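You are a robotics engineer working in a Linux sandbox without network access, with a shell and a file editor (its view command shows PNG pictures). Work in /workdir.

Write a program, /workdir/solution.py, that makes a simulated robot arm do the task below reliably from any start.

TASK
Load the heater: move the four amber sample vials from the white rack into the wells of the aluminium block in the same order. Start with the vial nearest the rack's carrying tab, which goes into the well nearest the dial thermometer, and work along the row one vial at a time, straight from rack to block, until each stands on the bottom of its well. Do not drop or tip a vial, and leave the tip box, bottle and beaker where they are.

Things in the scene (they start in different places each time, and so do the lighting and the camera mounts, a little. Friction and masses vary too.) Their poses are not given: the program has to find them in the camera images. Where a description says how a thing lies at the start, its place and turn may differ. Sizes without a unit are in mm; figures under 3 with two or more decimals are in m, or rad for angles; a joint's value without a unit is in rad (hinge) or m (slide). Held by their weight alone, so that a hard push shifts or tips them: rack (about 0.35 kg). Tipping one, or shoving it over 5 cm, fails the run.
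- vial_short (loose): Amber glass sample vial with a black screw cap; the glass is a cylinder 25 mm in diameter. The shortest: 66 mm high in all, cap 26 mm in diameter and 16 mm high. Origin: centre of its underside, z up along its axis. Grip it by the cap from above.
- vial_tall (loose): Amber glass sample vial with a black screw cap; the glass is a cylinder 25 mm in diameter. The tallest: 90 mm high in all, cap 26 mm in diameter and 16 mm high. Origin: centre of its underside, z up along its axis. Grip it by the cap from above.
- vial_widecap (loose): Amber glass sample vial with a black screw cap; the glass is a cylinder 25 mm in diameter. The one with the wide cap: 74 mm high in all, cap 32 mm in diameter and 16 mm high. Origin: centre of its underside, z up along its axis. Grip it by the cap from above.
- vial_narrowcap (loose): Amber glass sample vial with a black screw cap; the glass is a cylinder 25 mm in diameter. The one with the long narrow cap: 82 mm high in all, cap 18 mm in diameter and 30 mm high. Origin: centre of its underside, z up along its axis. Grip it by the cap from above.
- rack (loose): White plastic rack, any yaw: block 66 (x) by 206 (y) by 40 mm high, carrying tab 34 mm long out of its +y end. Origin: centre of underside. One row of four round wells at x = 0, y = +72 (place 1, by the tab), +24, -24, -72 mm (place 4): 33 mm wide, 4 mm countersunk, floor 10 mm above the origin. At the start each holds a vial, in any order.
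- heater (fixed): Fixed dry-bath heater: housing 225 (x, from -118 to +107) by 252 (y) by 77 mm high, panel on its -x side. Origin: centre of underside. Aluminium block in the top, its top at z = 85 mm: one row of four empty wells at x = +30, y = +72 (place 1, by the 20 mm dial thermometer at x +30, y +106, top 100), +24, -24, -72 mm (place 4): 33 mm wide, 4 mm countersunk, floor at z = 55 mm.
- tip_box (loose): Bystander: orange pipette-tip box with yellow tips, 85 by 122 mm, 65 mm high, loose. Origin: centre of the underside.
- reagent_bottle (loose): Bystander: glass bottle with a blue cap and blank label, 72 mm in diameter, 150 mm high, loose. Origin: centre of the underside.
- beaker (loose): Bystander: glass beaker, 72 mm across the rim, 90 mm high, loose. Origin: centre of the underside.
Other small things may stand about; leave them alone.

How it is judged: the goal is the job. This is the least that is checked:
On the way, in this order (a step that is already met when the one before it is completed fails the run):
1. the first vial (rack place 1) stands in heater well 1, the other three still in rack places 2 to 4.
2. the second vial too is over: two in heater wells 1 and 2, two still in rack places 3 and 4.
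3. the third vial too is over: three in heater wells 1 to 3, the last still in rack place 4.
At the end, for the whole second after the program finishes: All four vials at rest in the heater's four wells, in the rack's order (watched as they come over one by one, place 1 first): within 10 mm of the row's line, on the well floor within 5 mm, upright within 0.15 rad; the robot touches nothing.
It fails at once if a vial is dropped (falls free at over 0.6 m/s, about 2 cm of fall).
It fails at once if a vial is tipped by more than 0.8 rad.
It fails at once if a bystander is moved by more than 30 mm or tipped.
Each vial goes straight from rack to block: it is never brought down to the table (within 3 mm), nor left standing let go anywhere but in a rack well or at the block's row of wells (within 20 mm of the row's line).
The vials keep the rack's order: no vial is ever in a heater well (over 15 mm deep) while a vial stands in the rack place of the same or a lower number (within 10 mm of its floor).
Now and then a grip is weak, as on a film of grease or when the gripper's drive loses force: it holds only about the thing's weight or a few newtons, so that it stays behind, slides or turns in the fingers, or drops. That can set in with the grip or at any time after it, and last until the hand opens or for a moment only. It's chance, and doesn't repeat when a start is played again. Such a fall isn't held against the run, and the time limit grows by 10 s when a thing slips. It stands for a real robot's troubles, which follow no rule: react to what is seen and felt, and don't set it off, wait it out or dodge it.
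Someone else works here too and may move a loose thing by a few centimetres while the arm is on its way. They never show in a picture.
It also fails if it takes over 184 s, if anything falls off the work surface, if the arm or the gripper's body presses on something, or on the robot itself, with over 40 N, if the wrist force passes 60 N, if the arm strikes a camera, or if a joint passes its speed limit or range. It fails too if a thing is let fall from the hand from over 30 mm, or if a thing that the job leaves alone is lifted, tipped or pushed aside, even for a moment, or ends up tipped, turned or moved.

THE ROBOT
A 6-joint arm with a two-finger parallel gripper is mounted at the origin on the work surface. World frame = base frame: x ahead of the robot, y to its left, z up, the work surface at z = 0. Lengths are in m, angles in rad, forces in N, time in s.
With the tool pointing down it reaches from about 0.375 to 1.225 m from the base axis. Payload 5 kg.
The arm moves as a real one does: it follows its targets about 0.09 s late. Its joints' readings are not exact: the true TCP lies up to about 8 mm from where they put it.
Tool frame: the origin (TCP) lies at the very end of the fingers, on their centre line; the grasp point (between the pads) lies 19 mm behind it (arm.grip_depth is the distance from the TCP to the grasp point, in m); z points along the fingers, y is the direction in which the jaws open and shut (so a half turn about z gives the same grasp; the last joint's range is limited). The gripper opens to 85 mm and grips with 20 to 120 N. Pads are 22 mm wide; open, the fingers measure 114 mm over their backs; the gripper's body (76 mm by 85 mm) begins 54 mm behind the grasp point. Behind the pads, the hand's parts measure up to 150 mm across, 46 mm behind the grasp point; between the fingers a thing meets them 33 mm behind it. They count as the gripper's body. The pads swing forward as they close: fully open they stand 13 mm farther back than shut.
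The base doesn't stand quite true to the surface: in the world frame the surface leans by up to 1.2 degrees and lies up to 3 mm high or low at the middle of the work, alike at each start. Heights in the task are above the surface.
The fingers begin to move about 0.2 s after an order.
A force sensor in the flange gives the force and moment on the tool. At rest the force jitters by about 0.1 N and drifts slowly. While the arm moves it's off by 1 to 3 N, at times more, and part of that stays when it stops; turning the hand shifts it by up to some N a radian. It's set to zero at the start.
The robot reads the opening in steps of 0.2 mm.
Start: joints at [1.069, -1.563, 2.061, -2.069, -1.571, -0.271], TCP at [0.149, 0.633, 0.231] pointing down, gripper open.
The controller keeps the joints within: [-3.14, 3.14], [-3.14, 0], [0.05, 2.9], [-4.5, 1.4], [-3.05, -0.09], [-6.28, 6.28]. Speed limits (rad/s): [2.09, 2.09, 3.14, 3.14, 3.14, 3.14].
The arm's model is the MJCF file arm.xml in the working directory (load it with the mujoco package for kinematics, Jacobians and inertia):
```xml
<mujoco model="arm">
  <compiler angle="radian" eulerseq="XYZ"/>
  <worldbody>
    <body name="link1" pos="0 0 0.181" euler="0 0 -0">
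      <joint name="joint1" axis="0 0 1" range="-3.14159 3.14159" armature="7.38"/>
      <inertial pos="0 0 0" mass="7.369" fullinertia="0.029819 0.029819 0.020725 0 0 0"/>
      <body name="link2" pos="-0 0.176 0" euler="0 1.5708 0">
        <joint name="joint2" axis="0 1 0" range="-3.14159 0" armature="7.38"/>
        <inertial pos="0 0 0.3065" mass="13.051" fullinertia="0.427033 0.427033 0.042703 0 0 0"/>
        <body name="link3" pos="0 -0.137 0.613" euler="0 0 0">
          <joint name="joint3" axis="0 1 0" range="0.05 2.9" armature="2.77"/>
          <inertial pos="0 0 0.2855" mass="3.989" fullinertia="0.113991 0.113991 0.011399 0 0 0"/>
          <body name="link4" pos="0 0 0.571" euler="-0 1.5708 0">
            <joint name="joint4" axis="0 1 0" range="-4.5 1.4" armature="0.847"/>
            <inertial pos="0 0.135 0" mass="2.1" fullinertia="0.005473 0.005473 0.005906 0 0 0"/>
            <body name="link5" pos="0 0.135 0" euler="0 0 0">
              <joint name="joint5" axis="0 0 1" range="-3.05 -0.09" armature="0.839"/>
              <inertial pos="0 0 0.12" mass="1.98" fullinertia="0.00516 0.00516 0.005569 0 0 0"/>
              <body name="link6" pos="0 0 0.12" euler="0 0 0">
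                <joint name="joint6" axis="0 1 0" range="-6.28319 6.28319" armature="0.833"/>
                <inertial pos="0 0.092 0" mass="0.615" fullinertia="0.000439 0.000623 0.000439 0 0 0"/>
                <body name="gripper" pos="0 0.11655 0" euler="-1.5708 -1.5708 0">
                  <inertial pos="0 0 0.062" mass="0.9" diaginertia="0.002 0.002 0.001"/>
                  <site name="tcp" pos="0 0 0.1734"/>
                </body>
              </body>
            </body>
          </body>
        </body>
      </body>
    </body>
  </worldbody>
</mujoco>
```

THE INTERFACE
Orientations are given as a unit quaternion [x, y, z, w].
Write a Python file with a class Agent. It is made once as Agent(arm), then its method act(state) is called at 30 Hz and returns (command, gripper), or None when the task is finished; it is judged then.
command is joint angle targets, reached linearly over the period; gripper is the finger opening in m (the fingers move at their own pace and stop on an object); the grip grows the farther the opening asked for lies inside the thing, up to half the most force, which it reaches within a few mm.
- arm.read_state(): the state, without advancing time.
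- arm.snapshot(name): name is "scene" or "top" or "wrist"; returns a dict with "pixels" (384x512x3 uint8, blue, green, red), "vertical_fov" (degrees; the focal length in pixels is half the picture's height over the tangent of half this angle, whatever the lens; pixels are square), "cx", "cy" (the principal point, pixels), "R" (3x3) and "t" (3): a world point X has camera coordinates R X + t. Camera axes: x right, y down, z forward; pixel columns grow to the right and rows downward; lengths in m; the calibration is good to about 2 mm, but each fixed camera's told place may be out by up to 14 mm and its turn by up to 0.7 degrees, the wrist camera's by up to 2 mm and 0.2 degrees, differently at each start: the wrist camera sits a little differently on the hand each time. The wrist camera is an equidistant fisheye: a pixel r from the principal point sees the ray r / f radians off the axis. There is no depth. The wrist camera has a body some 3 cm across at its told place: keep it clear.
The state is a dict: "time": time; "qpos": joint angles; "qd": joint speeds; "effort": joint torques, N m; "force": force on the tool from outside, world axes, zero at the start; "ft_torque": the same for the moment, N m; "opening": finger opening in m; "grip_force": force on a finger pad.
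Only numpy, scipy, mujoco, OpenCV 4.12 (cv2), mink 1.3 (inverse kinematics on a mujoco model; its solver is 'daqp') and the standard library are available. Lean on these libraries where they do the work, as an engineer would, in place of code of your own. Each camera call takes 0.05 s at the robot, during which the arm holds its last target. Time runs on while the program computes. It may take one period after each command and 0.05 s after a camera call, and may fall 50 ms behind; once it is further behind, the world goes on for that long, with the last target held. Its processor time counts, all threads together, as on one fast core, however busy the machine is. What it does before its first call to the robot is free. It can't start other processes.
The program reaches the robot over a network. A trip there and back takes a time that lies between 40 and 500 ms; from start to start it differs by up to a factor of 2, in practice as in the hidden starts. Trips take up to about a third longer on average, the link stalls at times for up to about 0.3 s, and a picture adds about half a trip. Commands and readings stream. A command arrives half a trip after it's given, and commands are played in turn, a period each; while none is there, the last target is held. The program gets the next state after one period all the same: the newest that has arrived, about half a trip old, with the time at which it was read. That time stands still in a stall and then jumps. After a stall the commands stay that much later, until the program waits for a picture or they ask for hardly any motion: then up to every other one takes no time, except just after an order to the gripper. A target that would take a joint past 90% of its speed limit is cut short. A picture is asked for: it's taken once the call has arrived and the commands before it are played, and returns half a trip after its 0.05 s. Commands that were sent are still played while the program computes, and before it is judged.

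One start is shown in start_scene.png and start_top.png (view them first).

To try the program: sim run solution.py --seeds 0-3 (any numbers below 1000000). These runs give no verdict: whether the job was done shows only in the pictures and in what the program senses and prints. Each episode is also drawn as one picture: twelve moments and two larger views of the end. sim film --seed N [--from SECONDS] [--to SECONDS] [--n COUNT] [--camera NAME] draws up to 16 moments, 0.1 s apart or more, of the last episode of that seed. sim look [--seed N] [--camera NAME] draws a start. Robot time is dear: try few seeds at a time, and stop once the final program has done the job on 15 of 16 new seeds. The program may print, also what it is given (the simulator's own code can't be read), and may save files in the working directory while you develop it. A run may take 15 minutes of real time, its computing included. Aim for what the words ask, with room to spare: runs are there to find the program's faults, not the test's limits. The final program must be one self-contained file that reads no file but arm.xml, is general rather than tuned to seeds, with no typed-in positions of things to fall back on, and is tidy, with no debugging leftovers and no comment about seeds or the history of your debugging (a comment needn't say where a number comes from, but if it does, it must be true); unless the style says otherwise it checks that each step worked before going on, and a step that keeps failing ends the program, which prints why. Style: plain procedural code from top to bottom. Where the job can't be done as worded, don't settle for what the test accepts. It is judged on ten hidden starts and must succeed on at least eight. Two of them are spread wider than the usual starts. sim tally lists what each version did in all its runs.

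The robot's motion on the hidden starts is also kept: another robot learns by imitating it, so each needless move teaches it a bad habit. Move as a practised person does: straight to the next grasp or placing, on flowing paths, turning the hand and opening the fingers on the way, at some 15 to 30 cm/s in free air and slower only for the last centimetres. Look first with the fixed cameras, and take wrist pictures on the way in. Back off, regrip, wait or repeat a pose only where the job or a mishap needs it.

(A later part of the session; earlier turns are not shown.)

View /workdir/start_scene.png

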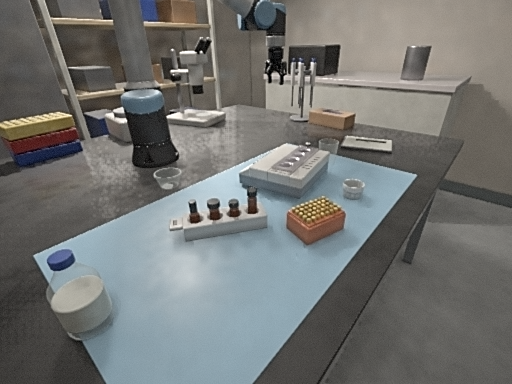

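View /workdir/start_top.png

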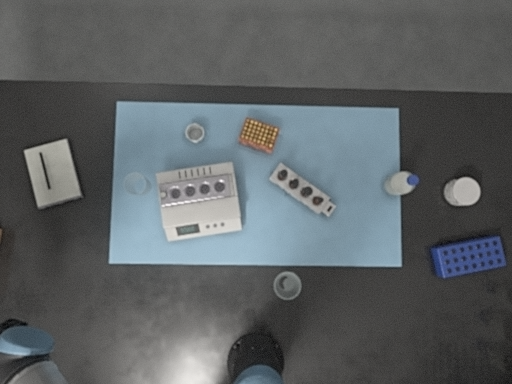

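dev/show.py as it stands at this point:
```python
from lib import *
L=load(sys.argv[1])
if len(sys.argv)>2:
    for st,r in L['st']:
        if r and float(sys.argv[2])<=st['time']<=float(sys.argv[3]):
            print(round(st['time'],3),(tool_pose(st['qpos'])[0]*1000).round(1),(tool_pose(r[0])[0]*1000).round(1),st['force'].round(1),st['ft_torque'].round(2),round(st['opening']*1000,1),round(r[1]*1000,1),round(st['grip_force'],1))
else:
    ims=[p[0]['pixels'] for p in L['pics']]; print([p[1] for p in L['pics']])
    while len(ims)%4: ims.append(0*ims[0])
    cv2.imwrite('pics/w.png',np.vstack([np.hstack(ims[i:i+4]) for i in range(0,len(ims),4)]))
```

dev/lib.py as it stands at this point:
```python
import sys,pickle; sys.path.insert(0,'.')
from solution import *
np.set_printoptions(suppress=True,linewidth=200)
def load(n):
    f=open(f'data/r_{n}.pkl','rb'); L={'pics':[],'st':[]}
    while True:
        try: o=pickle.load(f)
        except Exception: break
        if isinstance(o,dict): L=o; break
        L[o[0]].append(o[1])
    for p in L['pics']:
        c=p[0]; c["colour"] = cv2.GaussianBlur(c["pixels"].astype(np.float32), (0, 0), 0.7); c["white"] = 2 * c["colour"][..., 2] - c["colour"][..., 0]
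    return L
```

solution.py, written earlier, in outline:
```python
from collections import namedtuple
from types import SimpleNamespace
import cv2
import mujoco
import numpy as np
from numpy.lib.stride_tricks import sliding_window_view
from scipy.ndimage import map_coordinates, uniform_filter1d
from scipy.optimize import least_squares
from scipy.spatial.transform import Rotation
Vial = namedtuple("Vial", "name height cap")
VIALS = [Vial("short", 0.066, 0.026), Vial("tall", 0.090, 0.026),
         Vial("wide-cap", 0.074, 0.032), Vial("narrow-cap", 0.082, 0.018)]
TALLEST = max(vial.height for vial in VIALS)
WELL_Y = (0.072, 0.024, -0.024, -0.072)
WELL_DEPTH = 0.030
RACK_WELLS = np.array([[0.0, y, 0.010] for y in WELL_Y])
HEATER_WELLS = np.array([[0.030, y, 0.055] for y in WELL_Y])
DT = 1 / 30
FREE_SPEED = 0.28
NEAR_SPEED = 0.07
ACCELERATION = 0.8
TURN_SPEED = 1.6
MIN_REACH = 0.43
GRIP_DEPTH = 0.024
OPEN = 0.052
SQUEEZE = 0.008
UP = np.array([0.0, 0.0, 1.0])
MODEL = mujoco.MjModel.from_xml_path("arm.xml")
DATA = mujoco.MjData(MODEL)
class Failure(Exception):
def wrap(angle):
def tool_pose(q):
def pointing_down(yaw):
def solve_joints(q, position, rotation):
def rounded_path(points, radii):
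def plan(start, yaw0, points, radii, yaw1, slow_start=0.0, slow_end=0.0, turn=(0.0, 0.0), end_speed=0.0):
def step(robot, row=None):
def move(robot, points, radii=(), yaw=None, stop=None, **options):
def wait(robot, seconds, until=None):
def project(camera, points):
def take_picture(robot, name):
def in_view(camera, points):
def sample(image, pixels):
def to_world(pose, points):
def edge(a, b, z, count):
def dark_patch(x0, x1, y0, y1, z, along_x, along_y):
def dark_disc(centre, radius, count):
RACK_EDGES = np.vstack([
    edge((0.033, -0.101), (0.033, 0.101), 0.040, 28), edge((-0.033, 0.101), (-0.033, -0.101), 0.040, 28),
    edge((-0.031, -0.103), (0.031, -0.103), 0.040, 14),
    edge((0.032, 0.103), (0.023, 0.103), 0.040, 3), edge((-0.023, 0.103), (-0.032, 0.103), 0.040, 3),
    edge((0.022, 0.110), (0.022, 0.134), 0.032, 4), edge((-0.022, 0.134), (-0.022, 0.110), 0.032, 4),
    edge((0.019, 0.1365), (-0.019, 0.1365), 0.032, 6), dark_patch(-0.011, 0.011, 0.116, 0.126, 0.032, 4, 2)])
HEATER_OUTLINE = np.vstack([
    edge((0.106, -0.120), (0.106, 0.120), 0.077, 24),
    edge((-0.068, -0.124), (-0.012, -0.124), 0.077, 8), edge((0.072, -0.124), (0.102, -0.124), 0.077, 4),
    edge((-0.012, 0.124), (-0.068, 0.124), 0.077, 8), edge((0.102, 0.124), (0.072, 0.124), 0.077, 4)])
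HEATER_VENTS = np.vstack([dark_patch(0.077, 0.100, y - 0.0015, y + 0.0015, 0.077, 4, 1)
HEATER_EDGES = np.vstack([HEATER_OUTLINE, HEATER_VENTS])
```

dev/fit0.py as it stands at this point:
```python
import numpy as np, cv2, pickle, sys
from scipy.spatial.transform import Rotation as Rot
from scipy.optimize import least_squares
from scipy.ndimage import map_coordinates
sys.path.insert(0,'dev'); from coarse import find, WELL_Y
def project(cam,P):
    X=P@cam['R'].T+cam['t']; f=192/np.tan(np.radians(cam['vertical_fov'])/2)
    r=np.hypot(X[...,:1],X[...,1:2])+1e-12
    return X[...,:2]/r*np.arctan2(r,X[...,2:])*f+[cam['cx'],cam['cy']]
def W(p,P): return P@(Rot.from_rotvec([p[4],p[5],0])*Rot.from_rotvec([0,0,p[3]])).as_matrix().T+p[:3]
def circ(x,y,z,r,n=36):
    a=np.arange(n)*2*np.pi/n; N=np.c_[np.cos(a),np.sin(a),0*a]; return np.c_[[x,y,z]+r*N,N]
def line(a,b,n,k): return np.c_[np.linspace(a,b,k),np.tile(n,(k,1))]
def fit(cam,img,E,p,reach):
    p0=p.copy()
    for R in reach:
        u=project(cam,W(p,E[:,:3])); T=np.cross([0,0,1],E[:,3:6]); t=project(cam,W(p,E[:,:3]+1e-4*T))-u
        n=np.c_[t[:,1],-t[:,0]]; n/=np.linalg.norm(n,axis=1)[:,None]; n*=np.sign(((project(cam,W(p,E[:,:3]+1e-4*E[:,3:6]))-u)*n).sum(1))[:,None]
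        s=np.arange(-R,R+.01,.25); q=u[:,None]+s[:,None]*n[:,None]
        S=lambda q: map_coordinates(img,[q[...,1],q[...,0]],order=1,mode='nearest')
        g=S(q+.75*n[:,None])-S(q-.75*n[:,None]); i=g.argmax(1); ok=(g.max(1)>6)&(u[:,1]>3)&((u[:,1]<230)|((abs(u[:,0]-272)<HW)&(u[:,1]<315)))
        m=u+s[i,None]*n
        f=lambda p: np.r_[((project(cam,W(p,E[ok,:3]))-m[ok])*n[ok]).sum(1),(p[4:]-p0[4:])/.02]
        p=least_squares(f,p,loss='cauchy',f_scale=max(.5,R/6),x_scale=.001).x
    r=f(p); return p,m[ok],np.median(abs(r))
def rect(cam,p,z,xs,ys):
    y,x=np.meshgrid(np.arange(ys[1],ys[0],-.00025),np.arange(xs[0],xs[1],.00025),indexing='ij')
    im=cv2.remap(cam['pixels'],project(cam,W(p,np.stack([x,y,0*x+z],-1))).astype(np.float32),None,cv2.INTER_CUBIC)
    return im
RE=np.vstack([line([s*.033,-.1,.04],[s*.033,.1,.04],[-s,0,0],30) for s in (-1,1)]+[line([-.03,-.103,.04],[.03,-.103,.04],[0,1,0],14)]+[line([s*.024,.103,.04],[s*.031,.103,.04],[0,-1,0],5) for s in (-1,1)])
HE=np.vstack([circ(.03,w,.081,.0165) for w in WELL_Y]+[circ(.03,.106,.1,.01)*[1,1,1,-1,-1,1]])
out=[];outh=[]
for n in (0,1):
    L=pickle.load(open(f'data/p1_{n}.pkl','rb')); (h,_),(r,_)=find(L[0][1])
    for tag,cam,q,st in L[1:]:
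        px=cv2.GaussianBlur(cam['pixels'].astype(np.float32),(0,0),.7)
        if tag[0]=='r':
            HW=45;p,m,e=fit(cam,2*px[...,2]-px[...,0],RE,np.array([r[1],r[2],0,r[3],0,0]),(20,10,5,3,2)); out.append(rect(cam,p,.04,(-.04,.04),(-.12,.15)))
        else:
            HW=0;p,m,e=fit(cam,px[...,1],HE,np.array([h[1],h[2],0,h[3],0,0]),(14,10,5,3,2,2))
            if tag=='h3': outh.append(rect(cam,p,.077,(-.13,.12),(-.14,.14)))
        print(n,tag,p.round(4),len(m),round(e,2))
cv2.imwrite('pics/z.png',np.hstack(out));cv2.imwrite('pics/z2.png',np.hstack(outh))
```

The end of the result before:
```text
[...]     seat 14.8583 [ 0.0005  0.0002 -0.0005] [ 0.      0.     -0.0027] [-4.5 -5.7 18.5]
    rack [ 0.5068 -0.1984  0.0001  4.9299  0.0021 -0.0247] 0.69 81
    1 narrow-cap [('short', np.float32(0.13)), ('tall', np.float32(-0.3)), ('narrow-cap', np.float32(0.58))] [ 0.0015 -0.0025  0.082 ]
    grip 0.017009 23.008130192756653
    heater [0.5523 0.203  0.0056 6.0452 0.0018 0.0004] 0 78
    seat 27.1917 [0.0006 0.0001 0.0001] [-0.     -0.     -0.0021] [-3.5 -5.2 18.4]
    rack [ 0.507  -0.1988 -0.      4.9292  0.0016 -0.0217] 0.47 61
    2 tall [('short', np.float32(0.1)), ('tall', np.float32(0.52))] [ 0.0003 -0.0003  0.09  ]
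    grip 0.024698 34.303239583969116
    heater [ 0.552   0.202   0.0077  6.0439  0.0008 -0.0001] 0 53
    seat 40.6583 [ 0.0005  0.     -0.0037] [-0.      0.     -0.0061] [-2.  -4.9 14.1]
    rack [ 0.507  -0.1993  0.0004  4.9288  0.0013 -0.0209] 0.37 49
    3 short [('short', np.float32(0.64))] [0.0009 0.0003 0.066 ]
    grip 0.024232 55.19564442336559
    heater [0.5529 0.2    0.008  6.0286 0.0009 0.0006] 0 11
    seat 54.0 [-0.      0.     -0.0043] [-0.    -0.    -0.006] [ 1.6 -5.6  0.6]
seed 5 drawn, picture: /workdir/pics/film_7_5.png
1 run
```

```bash
cd /workdir; python dev/show.py 1; python dev/show.py 1 5.9 7.3 | cut -c1-120| awk 'NR%2'; for t in "13.9 15.5" "26.4 27.8" "39.9 41.2" "53.8 54.7"; do echo; python dev/show.py 1 $t | awk 'NR%2'; done
```

View /workdir/pics/w.png

```text
[0.0, 5.5, 11.4417, 18.2417, 23.8917, 30.4583, 36.0083, 43.925, 49.5333, 55.7167]
6.15 [ 570.4 -174.   135. ] [ 570.5 -174.2  134.5] [-0.3 -4.2  0.6] [-0.31  0.   -0.13] 52.0 52.0 0.0
6.217 [ 570.4 -174.   135. ] [ 571.  -174.8  132.4] [-0.3 -4.2  0.5] [-0.3  -0.   -0.13] 52.0 52.0 0.0
6.267 [ 570.4 -174.   135. ] [ 572.  -176.2  127.5] [-0.2 -4.   0.4] [-0.31  0.01 -0.14] 52.0 52.0 0.0
6.325 [ 570.4 -174.   135. ] [ 573.7 -178.6  119.1] [-0.4 -3.9  0.5] [-0.3   0.01 -0.12] 52.0 52.0 0.0
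6.417 [ 570.4 -174.   135. ] [ 575.7 -181.3  108.1] [-0.4 -3.9  0.4] [-0.3   0.01 -0.13] 52.0 52.0 0.0
6.483 [ 570.4 -174.1  135. ] [ 577.2 -183.4   97.1] [-0.3 -4.1  0.5] [-0.3  -0.01 -0.12] 52.0 52.0 0.0
6.542 [ 570.5 -174.1  134.8] [ 577.9 -184.3   88.5] [-0.1 -4.1  0.5] [-0.3   0.02 -0.13] 52.0 52.0 0.0
6.617 [ 570.8 -174.5  133.6] [ 578.  -184.5   82.4] [-0.4 -3.9  0.4] [-0.28  0.05 -0.15] 52.0 52.0 0.0
6.683 [ 571.6 -175.5  130.3] [ 578.  -184.5   77.6] [-0.5 -3.7  1.6] [-0.3   0.03 -0.16] 52.0 52.0 0.0
6.742 [ 572.8 -177.   125.2] [ 578.  -184.5   72.9] [-1.2 -6.2  0.7] [-0.38 -0.05 -0.16] 52.0 52.0 0.0
6.808 [ 574.  -178.7  118.6] [ 578.  -184.5   68.3] [-1.3 -3.9  2. ] [-0.3   0.02 -0.16] 52.0 52.0 0.0
6.883 [ 575.9 -181.4  108. ] [ 578.  -184.5   63.9] [ 0.2 -3.4 -0.6] [-0.35  0.02 -0.15] 52.0 52.0 0.0
6.942 [ 577. -183.   99.] [ 578.  -184.5   60.9] [-0.3 -3.7 -1.6] [-0.32 -0.02 -0.13] 52.0 52.0 0.0
7.008 [ 577.6 -184.    90.1] [ 578.  -184.5   59.8] [-0.3 -4.5 -0.6] [-0.37  0.06 -0.16] 52.0 52.0 0.0
7.083 [ 577.8 -184.4   82.7] [ 578.  -184.5   59.6] [-1.4 -5.2 -0.5] [-0.36  0.02 -0.16] 52.0 52.0 0.0
7.15 [ 578.  -184.4   77.7] [ 578.  -184.5   59.6] [-1.7 -4.7  0.3] [-0.35  0.04 -0.17] 52.0 31.2 0.0
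7.217 [ 578.  -184.5   72.9] [ 578.  -184.5   59.6] [-0.9 -5.1  0.6] [-0.34  0.04 -0.16] 52.0 31.2 0.0
7.283 [ 578.  -184.5   68.3] [ 578.  -184.5   59.6] [-1.  -5.3  0.3] [-0.33  0.05 -0.15] 52.0 31.2 0.0

13.925 [597.7 266.1 112.2] [597.8 266.1 110.8] [ 2.3 -5.1 -0.3] [-0.35 -0.17 -0.25] 31.5 31.2 12.3
14.008 [597.7 266.1 111.9] [597.8 266.1 110.6] [ 2.4 -5.4  0.2] [-0.34 -0.16 -0.24] 31.5 31.2 12.3
14.067 [597.8 266.1 111.8] [597.8 266.1 110.4] [ 2.2 -5.7 -0.4] [-0.36 -0.16 -0.25] 31.5 31.2 12.3
14.133 [597.7 266.1 111.6] [597.8 266.1 110.2] [ 2.2 -5.3 -0.5] [-0.34 -0.16 -0.22] 31.5 31.2 12.3
14.2 [597.8 266.1 111.4] [597.8 266.1 110. ] [ 2.3 -5.4 -0.4] [-0.35 -0.16 -0.24] 31.5 31.2 12.3
14.275 [597.7 266.1 111.1] [597.8 266.1 109.8] [ 2.4 -5.5 -0.3] [-0.34 -0.15 -0.22] 31.5 31.2 12.3
14.342 [597.7 266.1 110.9] [597.8 266.1 109.6] [ 2.3 -5.2 -0.6] [-0.34 -0.16 -0.23] 31.5 31.2 12.3
14.383 [597.8 266.1 110.8] [597.8 266.1 109.4] [ 2.4 -5.2 -0.6] [-0.35 -0.13 -0.21] 31.5 31.2 12.3
14.475 [597.8 266.1 110.6] [597.8 266.1 109.2] [ 1.3 -5.7  2.4] [-0.39  0.09 -0.22] 31.5 31.2 12.6
14.542 [597.9 266.1 110.5] [597.8 266.1 109. ] [ 0.4 -5.8  5.8] [-0.38  0.45 -0.22] 31.5 31.2 12.8
14.608 [598.  266.2 110.5] [597.8 266.1 108.8] [-0.6 -5.3  7.8] [-0.4   0.76 -0.2 ] 31.5 31.2 13.0
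14.675 [598.1 266.2 110.4] [597.8 266.1 108.6] [-1.8 -5.7 10.5] [-0.39  1.09 -0.2 ] 31.5 31.2 13.2
14.742 [598.1 266.2 110.4] [597.8 266.1 108.4] [-2.7 -5.4 13.3] [-0.37  1.41 -0.2 ] 31.5 31.2 13.4
14.792 [598.2 266.3 110.3] [597.8 266.1 108.2] [-3.9 -5.9 15.7] [-0.36  1.66 -0.19] 31.5 31.2 13.6
14.858 [598.3 266.3 110.3] [597.8 266.1 108.1] [-4.5 -5.7 18.5] [-0.31  1.99 -0.2 ] 31.5 52.0 13.8
14.892 [598.4 266.3 110.2] [597.8 266.1 108.1] [-3.5 -6.3 18.1] [-0.42  1.62 -0.21] 31.5 52.0 13.8
14.95 [598.5 266.3 110.2] [597.8 266.1 108.1] [-4.5 -5.9 20.6] [-0.38  1.98 -0.19] 31.5 52.0 14.1
15.075 [598.7 266.3 110. ] [597.8 266.1 108.1] [-3.9 -5.9 22.5] [-0.46  1.62 -0.2 ] 31.5 52.0 14.3
15.133 [598.8 266.4 110. ] [597.8 266.1 108.1] [-3.4 -5.7 21.1] [-0.42  1.48 -0.22] 31.5 52.0 14.2
15.192 [598.9 266.4 109.9] [597.8 266.1 108.1] [-4.9 -5.7 25.6] [-0.43  1.8  -0.21] 31.5 52.0 14.7
15.258 [599.  266.4 109.8] [597.8 266.1 108.1] [-4.2 -5.9 26. ] [-0.47  1.58 -0.2 ] 31.5 52.0 14.9
15.258 [599.  266.4 109.8] [597.8 266.1 108.1] [-4.2 -5.9 26. ] [-0.47  1.58 -0.2 ] 31.5 52.0 14.9
15.4 [599.1 266.4 109.8] [597.8 266.1 108.1] [-4.6 -5.8 27.3] [-0.43  1.85 -0.2 ] 31.5 52.0 15.1
15.467 [598.8 266.3 109.4] [597.8 266.1 108.1] [ 0.6 -4.8 -0.2] [-0.35 -0.08 -0.22] 35.0 52.0 0.0

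26.408 [587.1 219.1 120.2] [587.1 219.1 118.7] [ 2.5 -5.  -0. ] [-0.34 -0.18 -0.23] 17.0 16.6 22.9
26.492 [587.1 219.1 119.9] [587.1 219.1 118.5] [ 2.7 -4.9 -0.3] [-0.32 -0.2  -0.23] 17.0 16.6 22.9
26.55 [587.1 219.1 119.8] [587.1 219.1 118.3] [ 2.7 -5.  -0. ] [-0.31 -0.18 -0.22] 17.0 16.6 22.9
26.617 [587.1 219.1 119.6] [587.1 219.1 118.1] [ 2.3 -5.   0.1] [-0.33 -0.17 -0.23] 17.0 16.6 22.9
26.658 [587.1 219.1 119.4] [587.1 219.1 117.9] [ 2.3 -5.   0.2] [-0.31 -0.16 -0.23] 17.0 16.6 22.9
26.7 [587.1 219.1 119.3] [587.1 219.1 117.7] [ 2.3 -4.9  0.2] [-0.31 -0.18 -0.22] 17.0 16.6 22.9
26.817 [587.1 219.1 119. ] [587.1 219.1 117.5] [ 0.9 -5.1  3.1] [-0.34  0.06 -0.21] 17.0 16.6 23.2
26.883 [587.2 219.2 118.9] [587.1 219.1 117.3] [ 0.2 -5.   5.9] [-0.36  0.37 -0.18] 17.0 16.6 23.5
26.95 [587.4 219.2 118.9] [587.1 219.1 117.1] [-0.5 -5.   8.9] [-0.38  0.67 -0.19] 17.0 16.6 23.9
26.967 [587.4 219.2 118.9] [587.1 219.1 116.9] [-0.8 -5.2  9.1] [-0.39  0.75 -0.18] 17.0 16.6 24.0
27.033 [587.5 219.2 118.8] [587.1 219.1 116.7] [-1.4 -5.4 12. ] [-0.41  1.03 -0.18] 17.0 16.6 24.4
27.158 [587.7 219.2 118.7] [587.1 219.1 116.5] [-3.2 -5.7 17.3] [-0.41  1.57 -0.2 ] 17.0 16.6 25.1
27.208 [587.8 219.2 118.7] [587.1 219.1 116.5] [-3.6 -5.  19.5] [-0.39  1.8  -0.2 ] 17.0 52.0 25.4
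27.267 [587.9 219.3 118.6] [587.1 219.1 116.5] [-4.7 -5.2 21.7] [-0.39  2.07 -0.19] 17.0 52.0 25.8
27.35 [588.  219.3 118.6] [587.1 219.1 116.5] [-5.6 -5.4 25.2] [-0.38  2.41 -0.19] 17.0 52.0 26.5
27.375 [588.1 219.3 118.6] [587.1 219.1 116.5] [-6.  -5.5 26.1] [-0.37  2.53 -0.19] 17.0 52.0 26.6
27.442 [588.2 219.3 118.5] [587.1 219.1 116.5] [-7.  -5.6 28.8] [-0.36  2.81 -0.16] 17.0 52.0 27.2
27.542 [588.4 219.3 118.5] [587.1 219.1 116.5] [-7.9 -5.4 33.3] [-0.32  3.18 -0.17] 17.0 52.0 28.0
27.608 [588.5 219.4 118.4] [587.1 219.1 116.5] [-8.4 -5.5 35.1] [-0.29  3.42 -0.18] 17.0 52.0 28.5
27.692 [588.5 219.4 118.4] [587.1 219.1 116.5] [-8.8 -5.5 35.7] [-0.32  3.5  -0.17] 17.0 52.0 28.7
27.758 [588.5 219.4 118.4] [587.1 219.1 116.5] [-8.9 -5.6 35.6] [-0.29  3.5  -0.17] 17.0 52.0 28.7
27.792 [588.3 219.3 118. ] [587.1 219.1 116.5] [ 1.3 -5.2 -0.4] [-0.36 -0.15 -0.22] 20.7 52.0 0.0

39.933 [575.5 171.5 126.6] [575.5 171.5 124.7] [ 1.9 -5.4  0.4] [-0.33 -0.15 -0.22] 24.7 24.0 34.2
39.983 [575.5 171.5 126.4] [575.5 171.5 124.5] [ 1.5 -5.4  0.3] [-0.33 -0.15 -0.23] 24.7 24.0 34.2
40.033 [575.5 171.5 126.3] [575.5 171.5 124.3] [ 1.6 -5.2  0.1] [-0.34 -0.15 -0.23] 24.7 24.0 34.2
40.142 [575.5 171.5 125.9] [575.5 171.5 124.1] [ 1.9 -5.3 -0.1] [-0.34 -0.14 -0.23] 24.7 24.0 34.2
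40.2 [575.5 171.5 125.8] [575.5 171.5 123.9] [ 1.8 -5.3  0.1] [-0.34 -0.14 -0.23] 24.7 24.0 34.2
40.242 [575.4 171.5 125.6] [575.5 171.5 123.7] [ 1.8 -5.5  0.2] [-0.34 -0.14 -0.23] 24.7 24.0 34.2
40.333 [575.5 171.5 125.4] [575.5 171.5 123.5] [ 1.6 -5.3  0.3] [-0.34 -0.15 -0.23] 24.7 24.0 34.2
40.4 [575.5 171.5 125.2] [575.5 171.5 123.3] [ 0.8 -6.   3.6] [-0.36  0.09 -0.23] 24.7 24.0 34.5
40.475 [575.6 171.5 125.2] [575.5 171.5 123.1] [ 0.2 -5.8  6.3] [-0.37  0.41 -0.23] 24.7 24.0 34.7
40.542 [575.7 171.5 125.1] [575.5 171.5 122.9] [-0.4 -5.6  9.3] [-0.36  0.67 -0.22] 24.7 24.0 35.0
40.608 [575.9 171.5 125. ] [575.5 171.5 122.7] [-1.3 -5.6 12.1] [-0.34  0.96 -0.2 ] 24.7 24.0 35.2
40.658 [576.  171.5 125. ] [575.5 171.5 122.6] [-2.  -4.9 14.1] [-0.32  1.17 -0.22] 24.7 52.0 35.5
40.725 [576.1 171.5 125. ] [575.5 171.5 122.6] [-2.7 -5.3 17.2] [-0.29  1.5  -0.21] 24.7 52.0 35.8
40.775 [576.2 171.6 124.9] [575.5 171.5 122.6] [-3.5 -5.5 19.3] [-0.26  1.73 -0.2 ] 24.7 52.0 36.1
40.842 [576.3 171.6 124.9] [575.5 171.5 122.6] [-4.5 -5.5 22.5] [-0.23  2.04 -0.2 ] 24.7 52.0 36.4
40.883 [576.3 171.6 124.8] [575.5 171.5 122.6] [-5.  -5.6 24.5] [-0.22  2.26 -0.2 ] 24.7 52.0 36.7
40.975 [576.5 171.6 124.8] [575.5 171.5 122.6] [-6.2 -5.6 28.5] [-0.17  2.69 -0.22] 24.7 52.0 37.2
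41.033 [576.6 171.6 124.8] [575.5 171.5 122.6] [-7.4 -5.5 31.4] [-0.15  2.99 -0.2 ] 24.7 52.0 37.6
41.1 [576.7 171.6 124.7] [575.5 171.5 122.6] [-8.4 -5.1 34.4] [-0.12  3.31 -0.2 ] 24.7 52.0 38.0
41.175 [576.8 171.6 124.6] [575.5 171.5 122.6] [-9.  -4.7 37.5] [-0.03  3.61 -0.19] 24.7 52.0 38.4

53.842 [563.8 122.8 101.1] [563.9 122.8  99.7] [ 2.  -5.3  0.5] [-0.33 -0.16 -0.21] 24.2 23.0 55.0
53.883 [563.8 122.8 100.9] [563.9 122.8  99.5] [ 1.6 -5.6  0.7] [-0.33 -0.16 -0.23] 24.2 23.0 55.0
53.958 [563.8 122.8 100.7] [563.9 122.8  99.3] [ 1.5 -5.7  0.7] [-0.34 -0.17 -0.23] 24.2 23.0 55.0
54.0 [563.8 122.8 100.6] [563.9 122.8  99.1] [ 1.6 -5.6  0.6] [-0.34 -0.17 -0.22] 24.2 23.0 55.0
54.0 [563.8 122.8 100.6] [563.9 122.8  98.9] [ 1.6 -5.6  0.6] [-0.34 -0.17 -0.22] 24.2 23.0 55.0
54.0 [563.8 122.8 100.6] [563.9 122.8  98.9] [ 1.6 -5.6  0.6] [-0.34 -0.17 -0.22] 24.2 52.0 55.0
54.0 [563.8 122.8 100.6] [563.9 122.8  98.9] [ 1.6 -5.6  0.6] [-0.34 -0.17 -0.22] 24.2 52.0 55.0
54.283 [564.  122.8 100. ] [563.9 122.8  98.9] [-1.9 -5.   9.1] [-0.25  0.97 -0.2 ] 24.2 52.0 56.0
54.375 [564.  122.8 100. ] [563.9 122.8  98.9] [-2.8 -5.3 10.2] [-0.22  1.15 -0.2 ] 24.2 52.0 56.1
54.417 [564.  122.8 100. ] [563.9 122.8  98.9] [-2.8 -5.1 10.2] [-0.23  1.17 -0.19] 24.2 52.0 56.1
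54.467 [564.  122.8 100. ] [563.9 122.8  98.9] [-2.6 -5.2 10.5] [-0.24  1.18 -0.2 ] 24.2 52.0 56.1
54.558 [564.1 122.8  99.9] [563.9 122.8  98.9] [-4.4 -4.8 14.8] [-0.19  1.72 -0.19] 24.2 52.0 56.7
54.642 [564.2 122.8  99.8] [563.9 122.8  98.9] [-6.4 -4.7 19.7] [-0.13  2.42 -0.18] 24.2 52.0 57.3
```

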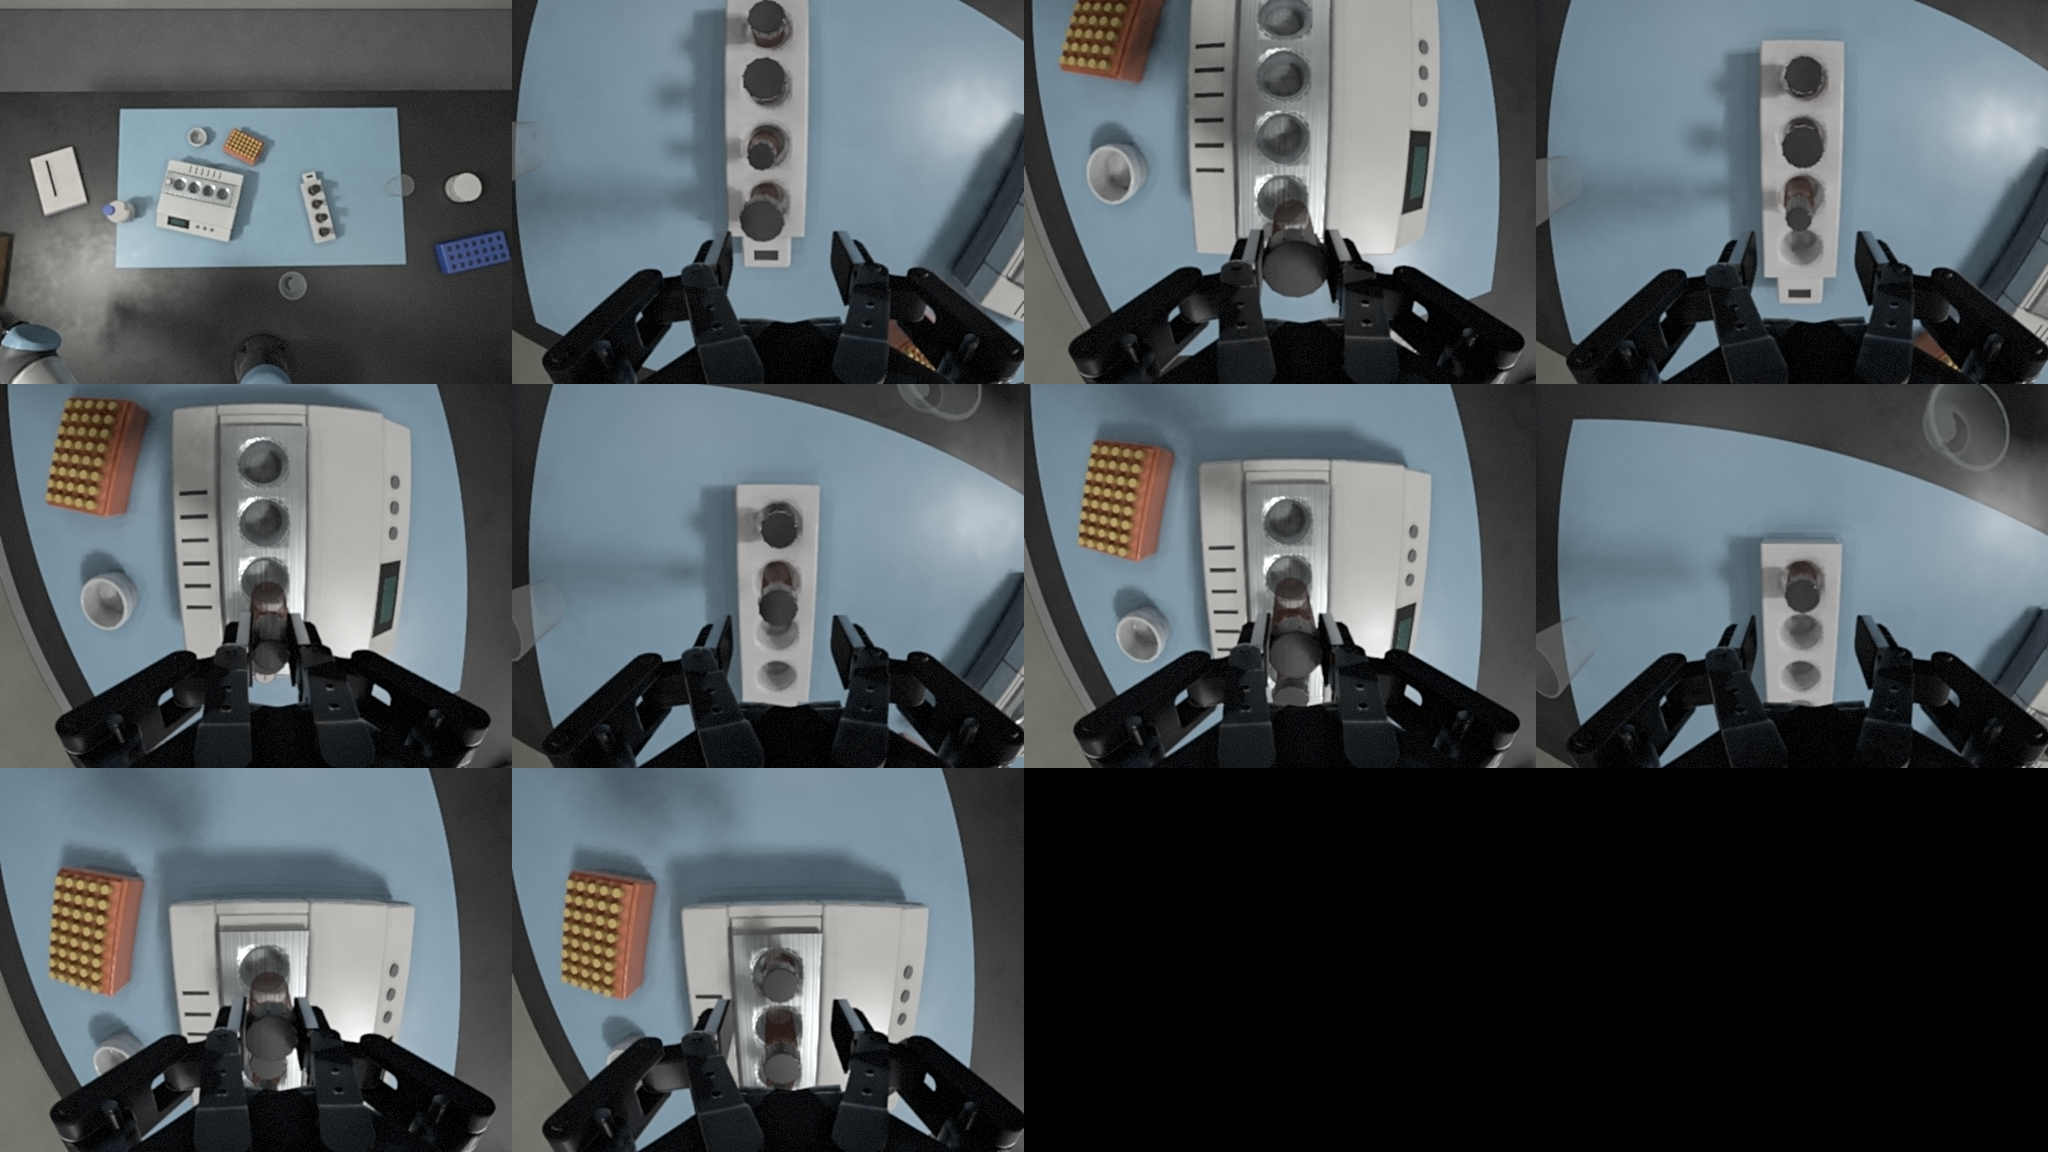

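```bash
cd /workdir; cat > dev/cal.py <<'E'
from lib import *
import solution as S
def rect(cam,p,z,xs,ys,c=.00025):
    y,x=np.meshgrid(np.arange(ys[1],ys[0],-c),np.arange(xs[0],xs[1],c),indexing='ij')
    return cv2.remap(cam['colour'],project(cam,to_world(p,np.stack([x,y,0*x+z],-1).reshape(-1,3))).reshape(*x.shape,2).astype(np.float32),None,cv2.INTER_CUBIC)
E=np.vstack([HEATER_OUTLINE[:24],HEATER_VENTS])
def prof(cam,p,a,b,n,z=.077):
    s=np.arange(-.008,.008,.0001); P=np.array([np.r_[a+(np.subtract(b,a))*u,z] for u in np.linspace(0,1,15)])
    Q=P[None]+s[:,None,None]*np.r_[n,0]; v=sample(cam['white'],project(cam,to_world(p,Q.reshape(-1,3)))).reshape(len(s),-1).mean(1)
    g=v[14:]-v[:-14]; i=abs(g).argmax(); return round(1000*s[i+7],1),round(g[i])
acc=[]
for n,h in ((0,[0.5098,0.1755,0.0075,6.1051,0,0]),(1,[0.5517,0.2032,0.0057,6.0464,0,0])):
    L=load(n); p=np.array(h)
    for i in (2,4,6,8):
        cam=L['pics'][i][0]; p1,a=refine(cam,E,p,np.array([.01,.01,.01,.03,.002,.002]) if i<8 else SEEN_BEFORE)
        if i<8:p=p1
        print(n,i,p1.round(4),a,'eye',((cam['eye']-p[:3])@Rotation.from_rotvec([0,0,p[3]]).as_matrix()).round(3),'end',prof(cam,p,(-.06,-.126),(-.015,-.126),(0,1)),prof(cam,p,(.075,-.126),(.1,-.126),(0,1)),'+end',prof(cam,p,(.075,.126),(.1,.126),(0,1)),'side',prof(cam,p,(.107,-.09),(.107,-.03),(1,0)),'crease',prof(cam,p,(-.07,-.09),(-.07,-.03),(1,0)))
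        if i in(4,6):
            im=rect(cam,p,.077,(-.13,.12),(-.14,.08)); im[:,500:780]=rect(cam,p,.085,(-.13,.12),(-.14,.08))[:,500:780]
            for w in WELL_Y: cv2.circle(im,(640,int((.08-w)*4000)),82,(0,255,0),1)
            acc.append(im)
cv2.imwrite('pics/z.png',np.vstack([np.hstack(acc[:2]),np.hstack(acc[2:])]))
E
python dev/cal.py
```

View /workdir/pics/z.png

```text
0 2 [ 0.5097  0.1755  0.0076  6.1048  0.0004 -0.0002] 76 eye [ 0.032 -0.007  0.297] end (np.float64(-2.7), 0) (np.float64(-1.5), 0) +end (np.float64(-2.3), -26) side (np.float64(-1.0), -43) crease (np.float64(-0.5), 8)
0 4 [ 0.5101  0.175   0.0076  6.1055  0.0004 -0.0003] 66 eye [ 0.035 -0.047  0.321] end (np.float64(2.4), 30) (np.float64(3.6), 36) +end (np.float64(6.5), 4) side (np.float64(-0.9), -39) crease (np.float64(-0.9), 17)
0 6 [ 0.5103  0.1746  0.0074  6.1056  0.0004 -0.0004] 42 eye [ 0.036 -0.094  0.328] end (np.float64(0.8), 27) (np.float64(2.8), 38) +end (np.float64(2.8), 1) side (np.float64(-0.9), -37) crease (np.float64(-1.0), 19)
0 8 [ 0.5103  0.1746  0.0074  6.1058  0.0003 -0.0003] 6 eye [ 0.036 -0.143  0.313] end (np.float64(1.6), 37) (np.float64(1.9), 41) +end (np.float64(-5.9), -1) side (np.float64(-1.2), -28) crease (np.float64(-0.8), 17)
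1 2 [0.5517 0.2032 0.0057 6.0462 0.0003 0.0002] 77 eye [0.031 0.003 0.307] end (np.float64(-2.8), 0) (np.float64(-2.4), 0) +end (np.float64(-1.2), -34) side (np.float64(-1.2), -34) crease (np.float64(-7.3), 5)
1 4 [0.5523 0.2029 0.0057 6.0454 0.0005 0.0002] 66 eye [ 0.034 -0.047  0.321] end (np.float64(2.0), 50) (np.float64(2.3), 37) +end (np.float64(1.3), 2) side (np.float64(-1.1), -30) crease (np.float64(-3.2), -4)
1 6 [0.5525 0.2023 0.0059 6.0448 0.0005 0.0002] 42 eye [ 0.035 -0.094  0.329] end (np.float64(1.2), 44) (np.float64(0.8), 28) +end (np.float64(2.3), 7) side (np.float64(-1.0), -49) crease (np.float64(-0.7), 4)
1 8 [0.5526 0.2023 0.0059 6.045  0.0005 0.0003] 6 eye [ 0.034 -0.144  0.307] end (np.float64(1.3), 34) (np.float64(-1.5), 28) +end (np.float64(0.6), -1) side (np.float64(-0.9), -54) crease (np.float64(-0.2), 11)
[ WARN:0@2.445] global loadsave.cpp:1063 imwrite_ Unsupported depth image for selected encoder is fallbacked to CV_8U.
```

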